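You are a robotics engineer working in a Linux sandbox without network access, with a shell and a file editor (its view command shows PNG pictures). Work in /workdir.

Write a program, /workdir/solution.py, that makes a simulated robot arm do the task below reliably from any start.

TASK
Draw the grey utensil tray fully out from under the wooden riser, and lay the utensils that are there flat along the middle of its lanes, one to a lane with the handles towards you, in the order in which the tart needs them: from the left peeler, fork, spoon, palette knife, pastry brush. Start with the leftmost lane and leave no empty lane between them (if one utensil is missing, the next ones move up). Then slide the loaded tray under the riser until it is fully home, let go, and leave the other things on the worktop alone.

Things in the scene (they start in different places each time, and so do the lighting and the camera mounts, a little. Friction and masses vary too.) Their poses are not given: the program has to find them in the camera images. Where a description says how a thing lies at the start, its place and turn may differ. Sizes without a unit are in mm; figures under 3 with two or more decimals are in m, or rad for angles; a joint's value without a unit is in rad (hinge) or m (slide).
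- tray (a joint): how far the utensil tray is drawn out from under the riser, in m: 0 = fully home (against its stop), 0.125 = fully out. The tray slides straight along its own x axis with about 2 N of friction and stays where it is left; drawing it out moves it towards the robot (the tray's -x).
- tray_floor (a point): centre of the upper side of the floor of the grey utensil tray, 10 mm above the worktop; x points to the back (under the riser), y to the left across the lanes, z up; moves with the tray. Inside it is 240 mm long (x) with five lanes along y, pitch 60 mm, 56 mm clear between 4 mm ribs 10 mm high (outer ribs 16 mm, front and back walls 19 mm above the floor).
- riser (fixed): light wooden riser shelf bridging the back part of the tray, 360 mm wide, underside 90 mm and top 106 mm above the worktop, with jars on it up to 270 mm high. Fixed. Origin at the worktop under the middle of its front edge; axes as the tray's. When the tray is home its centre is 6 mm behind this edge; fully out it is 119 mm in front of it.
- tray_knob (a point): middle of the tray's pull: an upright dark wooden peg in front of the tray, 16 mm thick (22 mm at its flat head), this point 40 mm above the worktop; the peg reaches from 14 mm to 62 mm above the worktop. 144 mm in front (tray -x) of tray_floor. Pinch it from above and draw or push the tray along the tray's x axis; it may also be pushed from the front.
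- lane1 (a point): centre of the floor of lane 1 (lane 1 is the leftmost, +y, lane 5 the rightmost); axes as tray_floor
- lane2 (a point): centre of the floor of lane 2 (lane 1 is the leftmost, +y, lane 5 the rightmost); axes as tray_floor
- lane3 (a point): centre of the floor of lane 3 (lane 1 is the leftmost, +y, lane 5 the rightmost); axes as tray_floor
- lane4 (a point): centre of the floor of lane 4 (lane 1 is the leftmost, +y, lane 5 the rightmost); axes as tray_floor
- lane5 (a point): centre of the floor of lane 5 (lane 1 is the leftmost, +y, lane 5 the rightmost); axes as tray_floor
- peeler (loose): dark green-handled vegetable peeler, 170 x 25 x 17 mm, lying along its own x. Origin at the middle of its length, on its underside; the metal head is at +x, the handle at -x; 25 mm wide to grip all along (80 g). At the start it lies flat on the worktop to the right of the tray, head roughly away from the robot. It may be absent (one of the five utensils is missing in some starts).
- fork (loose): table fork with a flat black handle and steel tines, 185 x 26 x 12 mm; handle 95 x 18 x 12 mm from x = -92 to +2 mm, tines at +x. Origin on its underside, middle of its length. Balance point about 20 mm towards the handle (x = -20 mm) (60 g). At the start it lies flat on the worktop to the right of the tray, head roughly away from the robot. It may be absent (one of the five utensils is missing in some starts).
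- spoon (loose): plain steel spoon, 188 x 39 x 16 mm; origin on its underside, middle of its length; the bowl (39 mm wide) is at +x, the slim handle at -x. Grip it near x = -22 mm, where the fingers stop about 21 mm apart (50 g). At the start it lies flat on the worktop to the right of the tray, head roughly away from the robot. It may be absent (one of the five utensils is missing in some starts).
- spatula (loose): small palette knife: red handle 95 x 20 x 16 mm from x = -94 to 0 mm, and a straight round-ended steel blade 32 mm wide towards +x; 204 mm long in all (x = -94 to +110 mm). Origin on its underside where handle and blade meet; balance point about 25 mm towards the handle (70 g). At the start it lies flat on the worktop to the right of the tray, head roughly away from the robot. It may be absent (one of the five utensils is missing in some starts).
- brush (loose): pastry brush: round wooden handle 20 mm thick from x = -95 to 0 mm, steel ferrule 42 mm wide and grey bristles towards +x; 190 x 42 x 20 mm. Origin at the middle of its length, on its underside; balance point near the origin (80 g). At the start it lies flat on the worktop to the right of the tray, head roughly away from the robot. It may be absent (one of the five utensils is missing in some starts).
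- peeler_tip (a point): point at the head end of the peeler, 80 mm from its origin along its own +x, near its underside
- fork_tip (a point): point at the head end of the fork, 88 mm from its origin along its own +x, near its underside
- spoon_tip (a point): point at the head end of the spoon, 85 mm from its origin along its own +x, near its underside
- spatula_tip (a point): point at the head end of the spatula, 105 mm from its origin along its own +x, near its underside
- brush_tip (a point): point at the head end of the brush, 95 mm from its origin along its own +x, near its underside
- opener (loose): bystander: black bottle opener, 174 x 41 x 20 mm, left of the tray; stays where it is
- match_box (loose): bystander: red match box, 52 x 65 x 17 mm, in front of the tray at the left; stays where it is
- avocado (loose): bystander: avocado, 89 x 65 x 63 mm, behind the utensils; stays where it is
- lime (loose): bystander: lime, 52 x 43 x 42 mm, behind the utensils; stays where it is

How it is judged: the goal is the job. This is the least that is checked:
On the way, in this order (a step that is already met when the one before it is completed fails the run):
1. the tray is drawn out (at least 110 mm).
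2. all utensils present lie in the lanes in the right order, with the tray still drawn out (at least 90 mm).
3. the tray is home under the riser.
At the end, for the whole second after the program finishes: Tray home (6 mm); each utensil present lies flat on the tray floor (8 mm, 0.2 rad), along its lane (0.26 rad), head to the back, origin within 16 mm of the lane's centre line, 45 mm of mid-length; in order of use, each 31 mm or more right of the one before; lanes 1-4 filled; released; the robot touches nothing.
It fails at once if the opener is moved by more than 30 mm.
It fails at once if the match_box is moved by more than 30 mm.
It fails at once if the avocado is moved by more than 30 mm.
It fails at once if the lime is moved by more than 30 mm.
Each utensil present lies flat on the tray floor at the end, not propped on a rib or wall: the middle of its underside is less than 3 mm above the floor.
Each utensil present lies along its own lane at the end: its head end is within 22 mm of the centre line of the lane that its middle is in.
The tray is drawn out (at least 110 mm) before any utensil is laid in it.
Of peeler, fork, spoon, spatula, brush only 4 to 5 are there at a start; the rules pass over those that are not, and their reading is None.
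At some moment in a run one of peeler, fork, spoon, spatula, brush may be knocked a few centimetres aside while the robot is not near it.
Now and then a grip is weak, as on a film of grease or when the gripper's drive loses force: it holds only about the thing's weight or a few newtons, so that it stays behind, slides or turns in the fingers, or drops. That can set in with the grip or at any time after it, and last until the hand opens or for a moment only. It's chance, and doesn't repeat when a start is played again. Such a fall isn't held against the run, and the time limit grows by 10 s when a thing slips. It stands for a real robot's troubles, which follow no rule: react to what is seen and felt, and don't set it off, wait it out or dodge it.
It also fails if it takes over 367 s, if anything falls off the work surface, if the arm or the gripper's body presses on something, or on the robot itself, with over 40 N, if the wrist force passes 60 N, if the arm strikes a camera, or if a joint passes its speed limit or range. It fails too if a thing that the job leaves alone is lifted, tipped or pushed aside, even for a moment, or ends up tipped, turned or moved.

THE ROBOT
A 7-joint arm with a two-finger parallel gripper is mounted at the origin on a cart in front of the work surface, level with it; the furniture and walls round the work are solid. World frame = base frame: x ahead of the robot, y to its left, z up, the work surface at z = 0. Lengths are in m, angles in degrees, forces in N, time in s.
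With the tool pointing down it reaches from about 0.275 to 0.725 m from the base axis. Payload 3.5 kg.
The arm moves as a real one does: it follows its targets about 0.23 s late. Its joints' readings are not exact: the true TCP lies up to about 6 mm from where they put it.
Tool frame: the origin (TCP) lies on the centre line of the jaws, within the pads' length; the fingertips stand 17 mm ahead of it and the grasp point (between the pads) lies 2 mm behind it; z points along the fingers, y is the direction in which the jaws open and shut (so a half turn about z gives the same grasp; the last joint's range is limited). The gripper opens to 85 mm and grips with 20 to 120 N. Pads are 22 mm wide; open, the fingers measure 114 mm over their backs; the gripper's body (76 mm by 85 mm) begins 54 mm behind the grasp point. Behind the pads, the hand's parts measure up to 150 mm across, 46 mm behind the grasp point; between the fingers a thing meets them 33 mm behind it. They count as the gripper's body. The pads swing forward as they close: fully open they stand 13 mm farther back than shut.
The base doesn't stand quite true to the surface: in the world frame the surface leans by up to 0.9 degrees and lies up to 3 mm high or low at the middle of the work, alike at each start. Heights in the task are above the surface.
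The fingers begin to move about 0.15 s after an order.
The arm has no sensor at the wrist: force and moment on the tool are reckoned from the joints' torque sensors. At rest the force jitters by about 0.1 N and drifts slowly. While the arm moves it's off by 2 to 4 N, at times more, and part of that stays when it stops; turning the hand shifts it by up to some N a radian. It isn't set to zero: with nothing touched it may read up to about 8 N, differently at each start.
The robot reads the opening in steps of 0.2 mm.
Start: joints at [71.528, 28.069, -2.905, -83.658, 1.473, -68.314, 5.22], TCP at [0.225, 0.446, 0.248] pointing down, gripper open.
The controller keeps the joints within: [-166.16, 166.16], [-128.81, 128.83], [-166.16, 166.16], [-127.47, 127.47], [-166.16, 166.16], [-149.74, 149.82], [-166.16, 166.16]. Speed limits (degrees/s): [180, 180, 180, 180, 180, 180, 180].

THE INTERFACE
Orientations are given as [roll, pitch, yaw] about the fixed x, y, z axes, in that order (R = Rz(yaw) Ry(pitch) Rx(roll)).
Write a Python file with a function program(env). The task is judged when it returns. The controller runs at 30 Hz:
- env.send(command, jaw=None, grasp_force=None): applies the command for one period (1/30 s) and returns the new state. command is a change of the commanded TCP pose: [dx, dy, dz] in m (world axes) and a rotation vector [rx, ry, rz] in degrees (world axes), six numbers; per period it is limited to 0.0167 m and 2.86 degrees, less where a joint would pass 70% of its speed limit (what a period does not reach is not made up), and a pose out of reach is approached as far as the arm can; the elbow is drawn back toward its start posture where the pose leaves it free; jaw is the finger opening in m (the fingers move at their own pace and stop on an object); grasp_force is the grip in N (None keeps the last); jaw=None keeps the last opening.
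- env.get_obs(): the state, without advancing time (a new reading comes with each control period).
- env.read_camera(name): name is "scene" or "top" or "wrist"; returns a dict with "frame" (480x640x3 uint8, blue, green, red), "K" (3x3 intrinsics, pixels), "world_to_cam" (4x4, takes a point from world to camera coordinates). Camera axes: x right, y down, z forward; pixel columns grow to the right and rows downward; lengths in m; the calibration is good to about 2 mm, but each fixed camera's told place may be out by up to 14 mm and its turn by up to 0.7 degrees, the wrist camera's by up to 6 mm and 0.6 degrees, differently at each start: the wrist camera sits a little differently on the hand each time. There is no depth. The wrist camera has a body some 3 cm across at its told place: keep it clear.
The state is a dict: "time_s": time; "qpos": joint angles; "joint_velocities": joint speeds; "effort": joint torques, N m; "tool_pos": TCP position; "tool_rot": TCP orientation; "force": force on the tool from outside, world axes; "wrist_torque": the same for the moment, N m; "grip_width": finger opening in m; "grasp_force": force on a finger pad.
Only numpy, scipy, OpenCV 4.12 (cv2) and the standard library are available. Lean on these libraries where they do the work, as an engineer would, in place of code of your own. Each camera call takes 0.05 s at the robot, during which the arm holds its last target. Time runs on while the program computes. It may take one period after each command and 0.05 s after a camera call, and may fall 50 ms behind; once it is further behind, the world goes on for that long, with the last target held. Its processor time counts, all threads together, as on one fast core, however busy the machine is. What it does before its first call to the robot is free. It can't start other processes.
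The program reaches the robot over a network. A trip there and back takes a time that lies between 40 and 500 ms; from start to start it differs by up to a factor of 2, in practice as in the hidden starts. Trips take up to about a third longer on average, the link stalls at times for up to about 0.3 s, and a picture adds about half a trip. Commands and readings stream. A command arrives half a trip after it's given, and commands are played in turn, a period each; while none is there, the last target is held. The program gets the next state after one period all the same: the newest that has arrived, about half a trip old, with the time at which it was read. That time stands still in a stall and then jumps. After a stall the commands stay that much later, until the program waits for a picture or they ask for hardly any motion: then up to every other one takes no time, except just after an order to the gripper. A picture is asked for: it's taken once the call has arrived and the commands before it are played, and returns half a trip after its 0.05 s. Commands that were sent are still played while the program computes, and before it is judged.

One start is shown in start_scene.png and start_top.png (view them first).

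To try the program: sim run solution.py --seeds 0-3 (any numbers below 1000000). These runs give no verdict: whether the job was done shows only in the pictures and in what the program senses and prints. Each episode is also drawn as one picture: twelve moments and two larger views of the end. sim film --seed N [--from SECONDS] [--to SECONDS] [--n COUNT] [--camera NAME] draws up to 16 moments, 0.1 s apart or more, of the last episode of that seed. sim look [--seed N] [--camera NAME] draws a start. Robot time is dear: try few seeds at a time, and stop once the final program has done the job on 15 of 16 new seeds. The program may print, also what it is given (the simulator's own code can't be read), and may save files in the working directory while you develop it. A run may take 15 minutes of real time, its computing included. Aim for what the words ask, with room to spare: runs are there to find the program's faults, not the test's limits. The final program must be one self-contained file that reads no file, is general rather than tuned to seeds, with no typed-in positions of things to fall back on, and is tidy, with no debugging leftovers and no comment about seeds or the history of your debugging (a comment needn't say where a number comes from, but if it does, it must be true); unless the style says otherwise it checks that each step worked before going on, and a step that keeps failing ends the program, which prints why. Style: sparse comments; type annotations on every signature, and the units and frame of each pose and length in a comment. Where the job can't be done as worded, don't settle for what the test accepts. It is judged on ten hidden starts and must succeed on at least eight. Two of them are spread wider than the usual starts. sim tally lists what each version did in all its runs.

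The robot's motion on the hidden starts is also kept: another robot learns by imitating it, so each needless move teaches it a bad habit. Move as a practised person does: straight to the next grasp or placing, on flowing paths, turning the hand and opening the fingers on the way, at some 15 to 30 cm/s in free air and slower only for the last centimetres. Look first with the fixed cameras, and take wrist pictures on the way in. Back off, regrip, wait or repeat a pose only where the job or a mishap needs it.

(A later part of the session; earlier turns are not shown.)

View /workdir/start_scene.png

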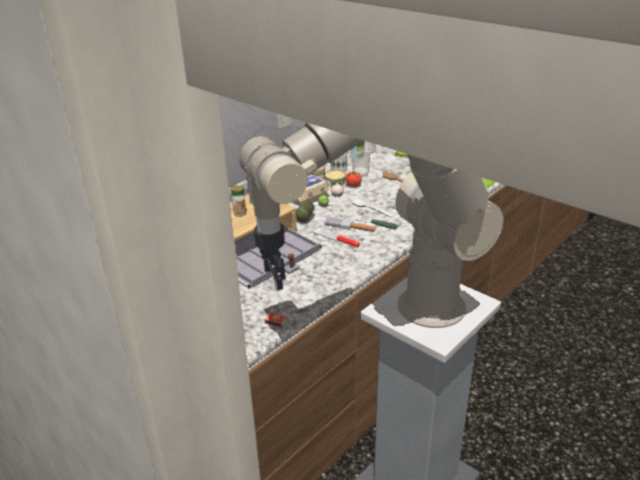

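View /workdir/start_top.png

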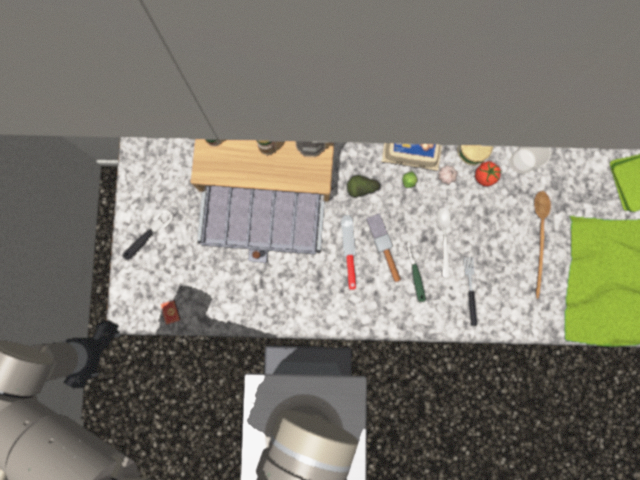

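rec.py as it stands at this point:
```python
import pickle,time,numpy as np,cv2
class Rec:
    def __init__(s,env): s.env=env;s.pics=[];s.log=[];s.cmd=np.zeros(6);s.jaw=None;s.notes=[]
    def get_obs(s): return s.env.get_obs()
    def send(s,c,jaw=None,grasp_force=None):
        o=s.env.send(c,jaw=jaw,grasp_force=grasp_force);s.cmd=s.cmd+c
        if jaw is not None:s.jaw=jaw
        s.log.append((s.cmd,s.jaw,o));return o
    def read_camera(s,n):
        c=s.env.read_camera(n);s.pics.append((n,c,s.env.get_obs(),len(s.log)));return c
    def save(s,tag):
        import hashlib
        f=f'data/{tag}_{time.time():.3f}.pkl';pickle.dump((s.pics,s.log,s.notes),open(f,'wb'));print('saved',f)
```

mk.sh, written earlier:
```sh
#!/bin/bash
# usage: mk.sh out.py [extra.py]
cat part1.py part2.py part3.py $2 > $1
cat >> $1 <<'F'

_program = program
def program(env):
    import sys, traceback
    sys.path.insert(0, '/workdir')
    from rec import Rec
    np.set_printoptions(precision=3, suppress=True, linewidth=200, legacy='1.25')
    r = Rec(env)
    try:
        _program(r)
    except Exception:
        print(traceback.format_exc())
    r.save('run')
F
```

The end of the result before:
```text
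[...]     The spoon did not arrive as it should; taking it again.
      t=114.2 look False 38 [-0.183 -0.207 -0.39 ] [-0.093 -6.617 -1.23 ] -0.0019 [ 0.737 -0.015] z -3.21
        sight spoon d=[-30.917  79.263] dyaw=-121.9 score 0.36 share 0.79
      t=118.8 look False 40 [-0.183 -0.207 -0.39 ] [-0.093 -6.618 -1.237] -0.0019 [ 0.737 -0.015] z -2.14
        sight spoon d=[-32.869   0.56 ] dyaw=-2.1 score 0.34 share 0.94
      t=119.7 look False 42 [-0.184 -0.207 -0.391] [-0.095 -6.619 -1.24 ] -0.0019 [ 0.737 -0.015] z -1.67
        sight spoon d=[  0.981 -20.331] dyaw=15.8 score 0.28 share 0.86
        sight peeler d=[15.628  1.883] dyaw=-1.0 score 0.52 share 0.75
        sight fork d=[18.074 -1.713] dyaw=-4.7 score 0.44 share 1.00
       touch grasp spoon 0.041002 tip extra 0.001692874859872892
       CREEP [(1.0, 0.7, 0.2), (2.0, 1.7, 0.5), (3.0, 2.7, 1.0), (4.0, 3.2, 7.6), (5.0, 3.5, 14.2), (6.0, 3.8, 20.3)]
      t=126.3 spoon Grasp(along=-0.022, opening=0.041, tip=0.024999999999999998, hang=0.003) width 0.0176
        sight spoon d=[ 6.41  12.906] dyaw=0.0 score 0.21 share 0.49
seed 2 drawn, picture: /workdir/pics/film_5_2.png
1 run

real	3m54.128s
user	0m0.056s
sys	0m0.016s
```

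```bash
cd /workdir; cat > show.py <<'E'
import sys,glob,pickle
exec(open('part1.py').read())
f=sys.argv[1] if sys.argv[1].endswith('pkl') else sorted(glob.glob('data/run_*'))[int(sys.argv[1])]
pics,log,notes=pickle.load(open(f,'rb'));K={k.name:k for k in KINDS}
idx=[i for i,p in enumerate(pics) if p[0]=='wrist'][1:]
if len(sys.argv)>2:idx=[i for i in idx if int(sys.argv[2])<=i<=int(sys.argv[3])]
outs=[]
for i in idx:
    im=pics[i][1]['frame'].copy()
    for n in notes:
        if n[0]==i:
            v=View(im,n[2],n[3],None,n[4]);P=cv2.perspectiveTransform(to_world(n[10],K[n[1]].outline())[None],v.ground_to_pixel(n[9]))[0]
            cv2.polylines(im,[np.round(P).astype(np.int32)],True,(0,255,255) if n[11]>.45*n[12] else (0,0,255),1)
    cv2.putText(im,f"{i} t={pics[i][2]['time_s']:.1f}",(5,470),0,1,(0,255,0),2);outs.append(cv2.resize(im,None,fx=.75,fy=.75,interpolation=cv2.INTER_AREA))
while len(outs)%4:outs.append(outs[0]*0)
cv2.imwrite('m.png',np.vstack([np.hstack(outs[i:i+4]) for i in range(0,len(outs),4)]))
E
ls data; python3 show.py -1 2 17
```

View /workdir/m.png

```text
p0_1799222103.777.pkl
p0_1799222104.020.pkl
p1_1799222210.449.pkl
p1_1799222213.699.pkl
Traceback (most recent call last):
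  File "/workdir/show.py", line 3, in <module>
    f=sys.argv[1] if sys.argv[1].endswith('pkl') else sorted(glob.glob('data/run_*'))[int(sys.argv[1])]
                                                      ~~~~~~~~~~~~~~~~~~~~~~~~~~~~~~~^^^^^^^^^^^^^^^^^^
IndexError: list index out of range
```

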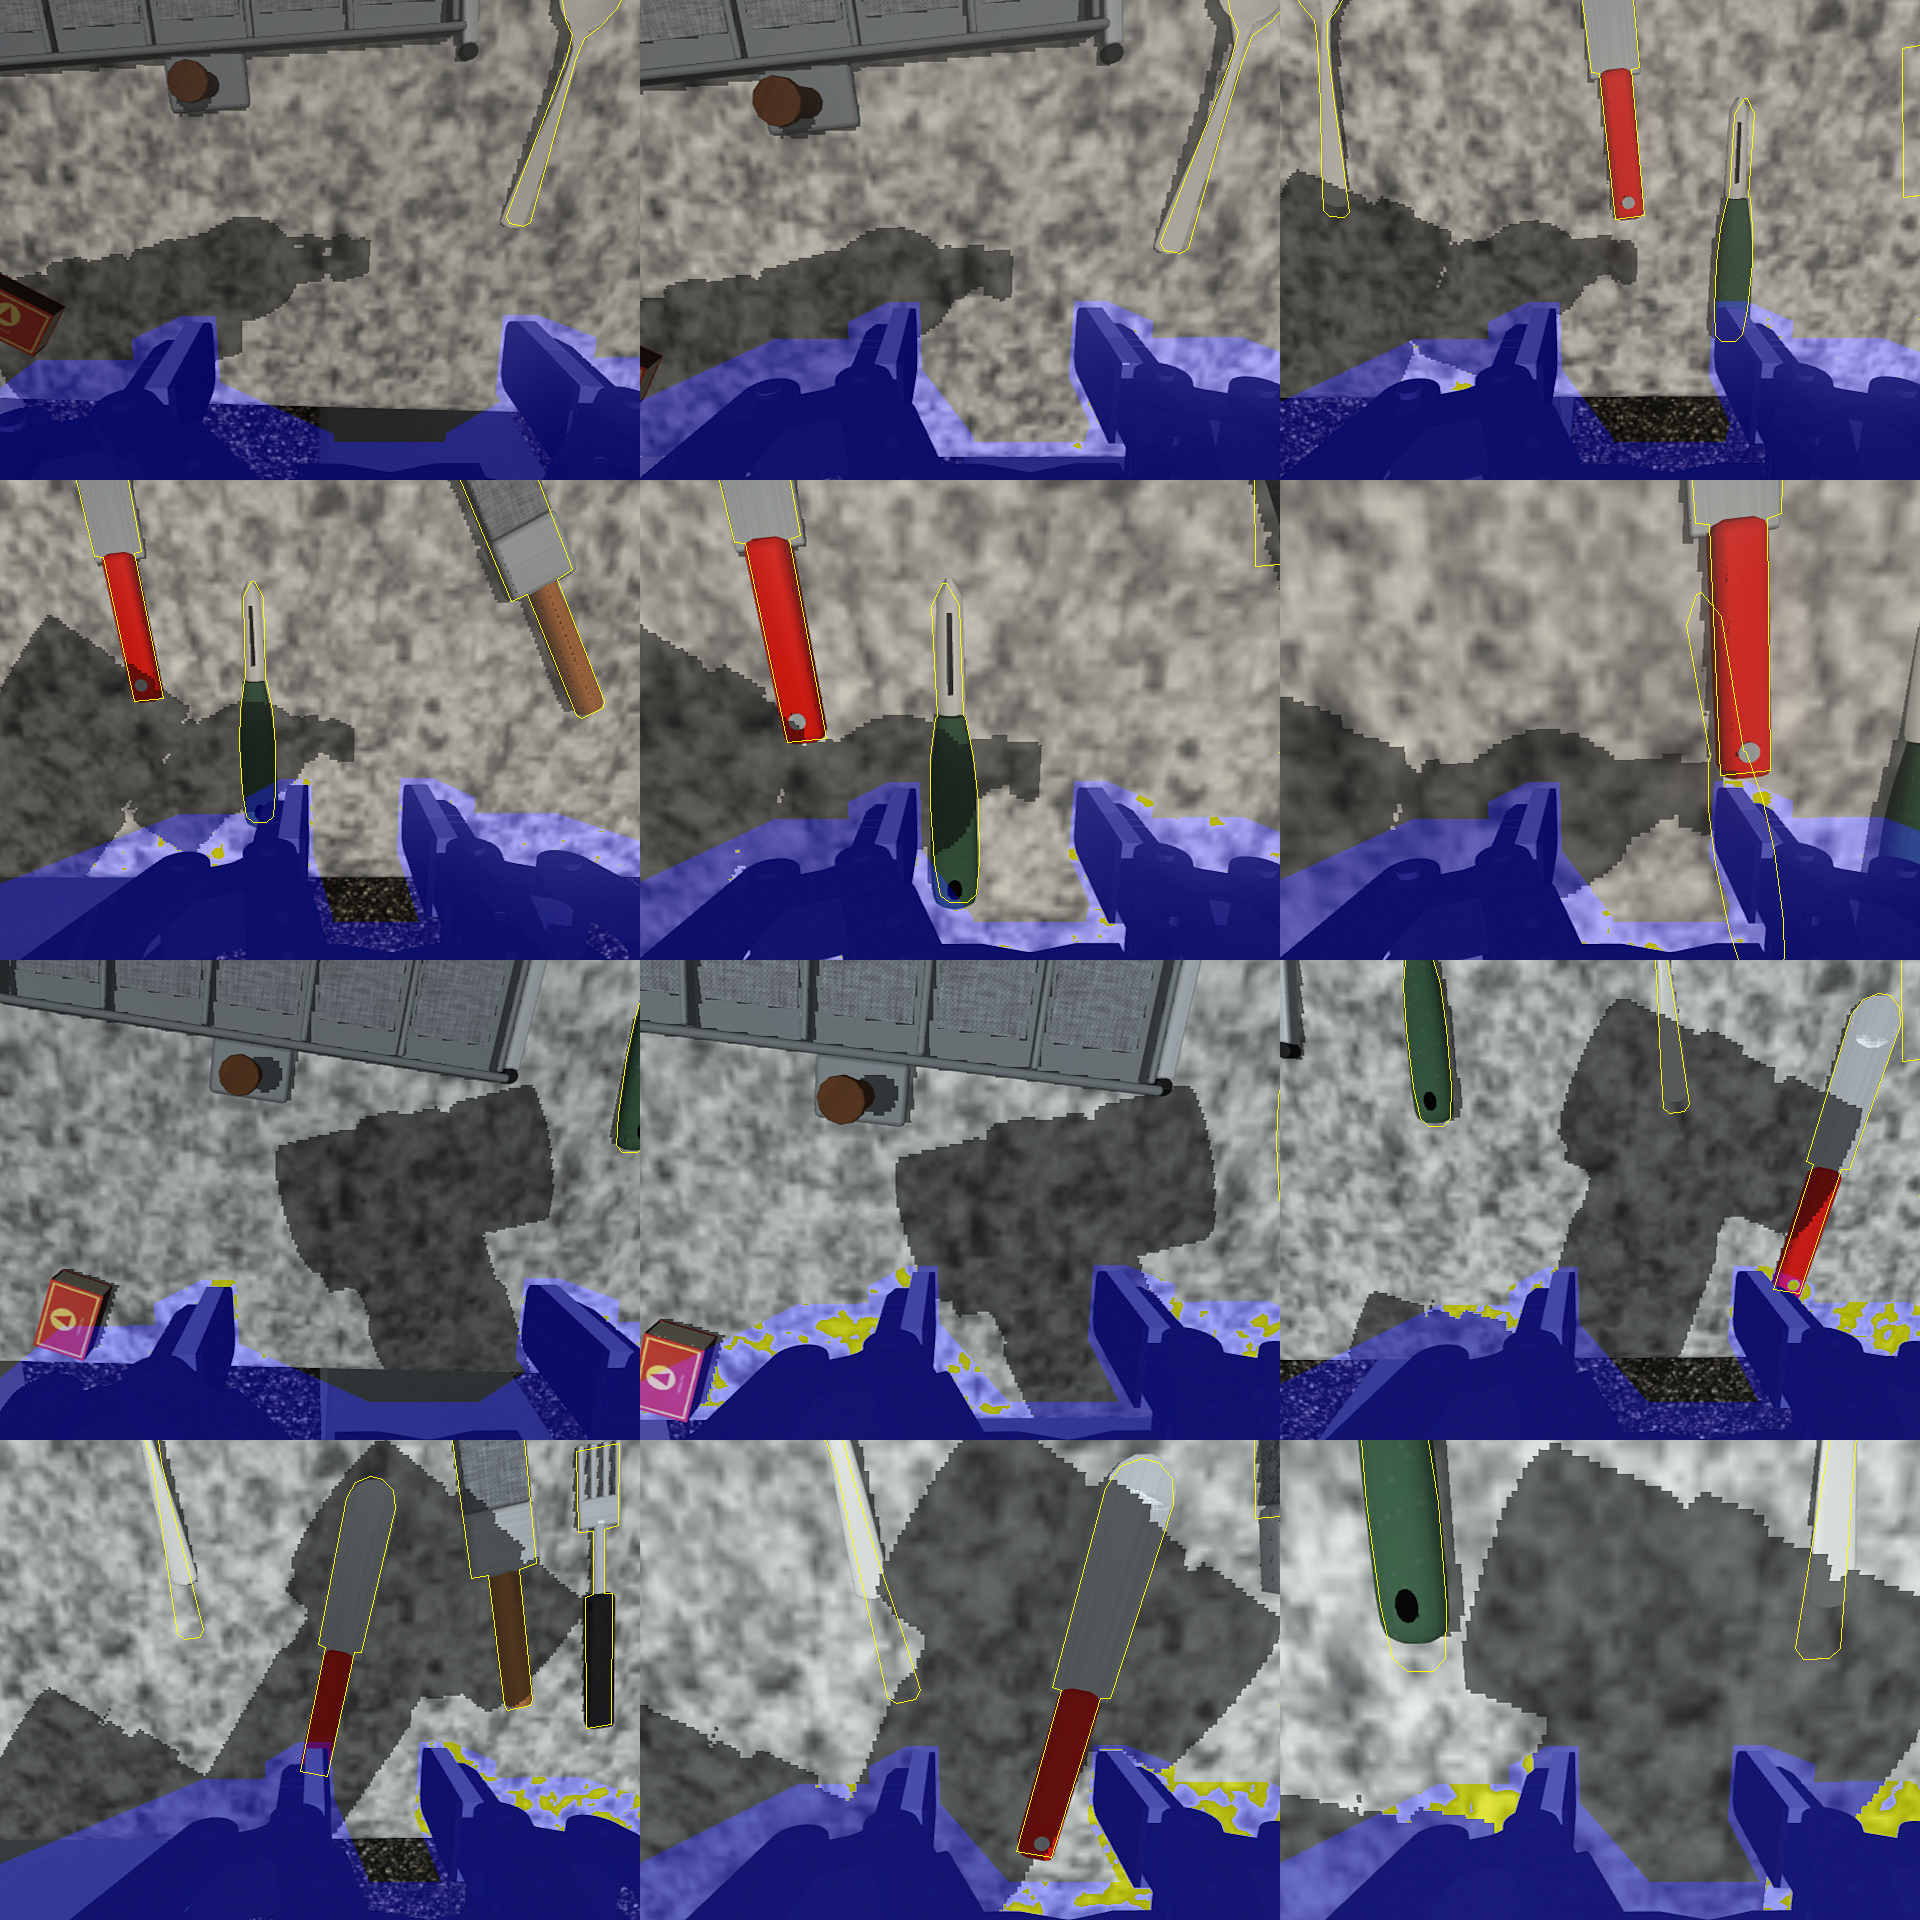

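```bash
cd /workdir; cat > rec.py <<'E'
import pickle,time,numpy as np
class Rec:
    def __init__(s,env):
        s.env=env;s.pics=[];s.log=[];s.cmd=np.zeros(6);s.jaw=None;s.notes=[];s.n=[0,0,0]
        s.name=f'data/run_{time.time():.3f}.pkl';s.f=open(s.name,'wb');print('file',s.name)
    def get_obs(s): return s.env.get_obs()
    def send(s,c,jaw=None,grasp_force=None):
        o=s.env.send(c,jaw=jaw,grasp_force=grasp_force);s.cmd=s.cmd+c
        if jaw is not None:s.jaw=jaw
        s.log.append((s.cmd,s.jaw,o))
        if len(s.log)%5==0:s.save()
        return o
    def read_camera(s,n):
        c=s.env.read_camera(n);s.pics.append((n,c,s.env.get_obs(),len(s.log)));return c
    def save(s,tag=None):
        L=(s.pics,s.log,s.notes);pickle.dump([l[n:] for l,n in zip(L,s.n)],s.f);s.f.flush();s.n=[len(l) for l in L]
def load(f):
    out=[[],[],[]];h=open(f,'rb')
    while True:
        try:c=pickle.load(h)
        except EOFError:return out
        for o,x in zip(out,c):o+=x
E
sed -i "s/pics,log,notes=pickle.load(open(f,'rb'))/from rec import load;pics,log,notes=load(f)/" show.py
cat > touch.py <<'E'

class TouchJob(Job):
    def touch(self, pose):
        a=self.arm
        self.descend(pose,0.0075,0.045,0.045);a.hold(.5)
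        f0=np.mean([a.hold(0) or a.state['force'][2] for _ in range(4)]);z=None
        for i in range(140):
            a.send(np.array([0,0,-.0001,0]))
            if a.state['force'][2]-f0>4:break
        a.hold(.4);self.shoot()
        F=a.state['force'][2]-f0;z=a.state['tool_pos'][2]-fingertip_z(a.opening)
        print(f'   TOUCH F {F:.1f} true {z*1e3:.2f} est {self.camera.worktop_z(pose)*1e3:.2f} at',pose)
        a.env.notes.append((-1,'touch',a.state['tool_pos'],z,len(a.env.pics)))
    def run(self):
        self.locate_tray()
        self.touch(shifted(self.tray,KNOB_X-.06))
        for n,k in enumerate(self.poses):
            over=shifted(self.poses[k],k.grip_x)
            view,m=self.look_from(self.at(over,LOOK_HEIGHT))
            ok=self.spot(k,view,.04,.3)
            if n==0 or k is SPOON:
                view,m=self.look_from(self.at(shifted(self.poses[k],k.grip_x) if k is not SPOON else over,.065));self.spot(k,view,.04,.3)
            if k is not SPOON and ok and n!=1:self.touch(shifted(self.poses[k],k.grip_x))
        if CAB:
            self.travel(np.array([.42,-.1,.3,0]),None)
            for i in range(60):self.arm.env.send([0,0,0,0,-75/60,0])
            self.arm.hold(.5);self.shoot()
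            self.arm.move([Leg(self.arm.target+[0,0,.1,0],.2)]);self.arm.hold(.4);self.shoot()
Job=TouchJob
E
(cat touch.py; echo CAB=True) > t1.py; (cat touch.py; echo CAB=False) > t2.py; ./mk.sh dev.py t1.py; ./mk.sh dev2.py t2.py; sim run dev.py --seeds 2 | grep -v "tray \[" ;  sim run dev2.py --seeds 3-4 | grep -v "tray \["
```

```text
seed 2: ran (41.01 s, 1.35 s of it while the program computed)
  peaks (forces smoothed over 0.04 s; joint_speed as a share of its limit): {'wrist_N': 30.11, 'joint_speed': 0.7}
  printed:
    file data/run_1799224653.474.pkl
      t=3.3 look False 2 [ 0.114 -0.071 -0.454] [-0.405 -6.001 -1.621] -0.0006 [0. 0.] z 0.0
      knob [0.465 0.151] 0.8329735994338989
      t=4.3 look True 4 [-0.504  0.075 -0.47 ] [-0.841 -7.479 -1.123] -0.0014 [0.443 0.437] z -0.94
      knob [0.465 0.151] 0.7812395095825195
      home [ 0.628  0.134 -0.102] [ 0.632  0.139 -0.1  ]
       TOUCH F 26.6 true 0.56 est -1.18 at [ 0.405  0.157 -0.102]
      t=11.9 look False 6 [-0.514  0.072 -0.464] [-0.85  -7.495 -1.124] -0.0011 [0.438 0.439] z -4.12
        sight peeler d=[-6.841 -3.591] dyaw=0.2 score 0.81 share 1.00
      t=12.8 look False 8 [-0.484  0.031 -0.455] [-0.745 -7.418 -1.283] -0.0001 [0.541 0.429] z -3.54
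        sight peeler d=[-0.116  1.225] dyaw=0.2 score 0.78 share 0.98
       TOUCH F 18.9 true 1.20 est -3.53 at [ 0.473 -0.301 -0.094]
      t=17.9 look True 10 [-0.21  -0.155 -0.418] [-0.234 -6.727 -1.929] 0.0029 [0.765 0.261] z -3.5
        sight fork d=[-7.026 -4.669] dyaw=-2.0 score 0.82 share 1.00
      t=19.0 look True 12 [-0.127 -0.415 -0.355] [ 0.486 -6.535 -2.46 ] 0.0054 [0.969 0.2  ] z -2.75
        sight spoon d=[-0.745 -2.218] dyaw=0.3 score 0.26 share 0.99
      t=19.9 look True 14 [-0.064 -0.417 -0.346] [ 0.499 -6.369 -2.398] 0.0047 [0.967 0.152] z -2.3
        sight spoon d=[ 3.33  -3.053] dyaw=0.4 score 0.23 share 0.94
      t=21.3 look True 16 [ 0.023 -0.426 -0.335] [ 0.531 -6.143 -2.355] 0.0042 [1.074 0.126] z -2.01
        sight palette knife d=[-2.247 -1.026] dyaw=-0.3 score 0.80 share 0.98
       TOUCH F 25.7 true 0.37 est -2.06 at [ 0.413 -0.091 -0.075]
      t=28.5 look True 18 [-0.012 -0.343 -0.333] [ 0.311 -6.226 -2.442] 0.0052 [1.032 0.007] z -1.25
        sight brush d=[-9.111 -0.414] dyaw=-0.1 score 0.86 share 0.97
       TOUCH F 13.9 true 1.35 est -1.40 at [ 0.458 -0.454  0.245]
seed 2 drawn, picture: /workdir/pics/film_6_2.png
1 run
seed 3: ran (39.47 s, 1.54 s of it while the program computed)
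  peaks (forces smoothed over 0.04 s; joint_speed as a share of its limit): {'wrist_N': 34.87, 'joint_speed': 0.26}
  printed:
    file data/run_1799224734.943.pkl
      t=3.4 look False 2 [ 0.057 -0.014 -0.054] [ 0.169 -2.337  2.263] 0.0008 [0. 0.] z 0.0
      knob [0.432 0.228] 0.8370645046234131
      t=4.6 look True 4 [-0.119  0.313 -0.075] [-0.654 -2.725  2.742] -0.0004 [0.521 0.219] z -0.16
      knob [0.433 0.227] 0.811212956905365
      home [0.579 0.229 0.015] [0.572 0.216 0.026]
       TOUCH F 30.9 true 0.33 est -0.52 at [0.373 0.226 0.015]
      t=12.4 look False 6 [-0.124  0.314 -0.072] [-0.647 -2.73   2.756] -0.0001 [0.52  0.218] z -0.84
        sight peeler d=[-5.033 -4.487] dyaw=-0.3 score 0.82 share 1.00
      t=13.3 look False 8 [-0.12   0.344 -0.072] [-0.724 -2.715  2.787] -0.0001 [0.782 0.174] z 0.06
        sight peeler d=[0.821 0.174] dyaw=0.4 score 0.79 share 0.96
       TOUCH F 34.7 true 0.85 est 0.07 at [ 0.458 -0.068  0.112]
      t=21.2 look False 10 [-0.12   0.344 -0.068] [-0.714 -2.711  2.794] 0.0001 [0.784 0.173] z -1.4
        sight fork d=[-9.807 -5.784] dyaw=-0.4 score 0.81 share 1.00
      t=22.6 look False 12 [-0.119  0.344 -0.065] [-0.707 -2.705  2.795] 0.0003 [0.787 0.173] z -1.2
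        sight spoon d=[-7.171 -2.425] dyaw=0.3 score 0.38 share 0.93
      t=23.7 look False 14 [-0.23   0.428 -0.075] [-0.923 -2.976  3.112] -0.0012 [0.901 0.04 ] z 0.4
        sight spoon d=[-1.049 -0.763] dyaw=0.0 score 0.40 share 0.92
      t=25.1 look False 16 [-0.229  0.428 -0.074] [-0.921 -2.973  3.114] -0.0011 [0.902 0.04 ] z 0.63
        sight palette knife d=[-5.557 -6.345] dyaw=-0.2 score 0.82 share 1.00
       TOUCH F 20.0 true 0.94 est 0.52 at [ 0.436 -0.407 -0.221]
      t=32.8 look True 18 [-0.271  0.238 -0.038] [-0.414 -3.093  3.394] -0.0037 [0.557 0.231] z 0.31
        sight brush d=[-8.183 -3.634] dyaw=0.4 score 0.79 share 0.89
       TOUCH F 22.1 true 1.52 est 0.22 at [ 0.512 -0.166  0.164]
seed 4: ran (37.99 s, 1.21 s of it while the program computed)
  peaks (forces smoothed over 0.04 s; joint_speed as a share of its limit): {'wrist_N': 30.52, 'joint_speed': 0.27}
  printed:
    file data/run_1799224734.896.pkl
      t=3.2 look False 2 [-0.016  0.056  0.263] [ 0.239  0.278 -3.631] -0.0014 [0. 0.] z 0.0
      knob [0.529 0.184] 0.8385061621665955
      t=4.3 look True 4 [-0.272  0.238  0.253] [-0.186 -0.323 -3.1  ] -0.0034 [0.355 0.065] z 0.67
      knob [0.529 0.183] 0.8133351802825928
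      home [ 0.69   0.166 -0.106] [ 0.674  0.167 -0.109]
       TOUCH F 27.3 true 1.37 est 0.41 at [ 0.469  0.189 -0.106]
      t=13.3 look False 6 [-0.272  0.245  0.248] [-0.186 -0.309 -3.067] -0.0029 [0.36  0.059] z -0.87
        sight peeler d=[ -2.091 -13.901] dyaw=0.6 score 0.83 share 1.00
      t=14.1 look False 8 [-0.228  0.218  0.248] [-0.115 -0.195 -3.292] -0.0014 [0.444 0.07 ] z -1.15
        sight peeler d=[0.758 0.702] dyaw=0.4 score 0.78 share 0.96
       TOUCH F 13.7 true 0.89 est -1.15 at [ 0.399 -0.534  0.174]
      t=20.8 look True 10 [-0.212 -0.017  0.308] [ 0.532 -0.182 -3.503] -0.001 [0.452 0.246] z -0.56
        sight fork d=[ -0.319 -10.184] dyaw=0.2 score 0.80 share 0.92
      t=22.0 look False 12 [-0.211 -0.016  0.302] [ 0.531 -0.179 -3.504] -0.001 [0.454 0.247] z -0.11
        sight spoon d=[ 0.345 -8.984] dyaw=0.8 score 0.41 share 0.87
      t=22.9 look False 14 [-0.119 -0.023  0.297] [ 0.551  0.061 -3.8  ] 0.0008 [0.586 0.223] z 0.06
        sight spoon d=[ 0.39  -0.136] dyaw=0.2 score 0.41 share 0.91
      t=24.6 look True 16 [-0.127 -0.019  0.287] [ 0.536  0.043 -3.747] 0.0004 [0.667 0.164] z 0.7
        sight palette knife d=[ 0.508 -5.467] dyaw=0.1 score 0.79 share 0.95
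       TOUCH F 19.3 true 1.77 est 0.70 at [ 0.532 -0.065  0.086]
      t=31.9 look False 18 [-0.128 -0.019  0.286] [ 0.535  0.04  -3.749] 0.0004 [0.665 0.165] z -0.87
        sight brush d=[ -5.421 -10.342] dyaw=0.1 score 0.89 share 1.00
       TOUCH F 14.3 true 1.50 est -0.92 at [ 0.483 -0.376  0.233]
seed 3 drawn, picture: /workdir/pics/film_8_3.png
seed 4 drawn, picture: /workdir/pics/film_8_4.png
2 run
```

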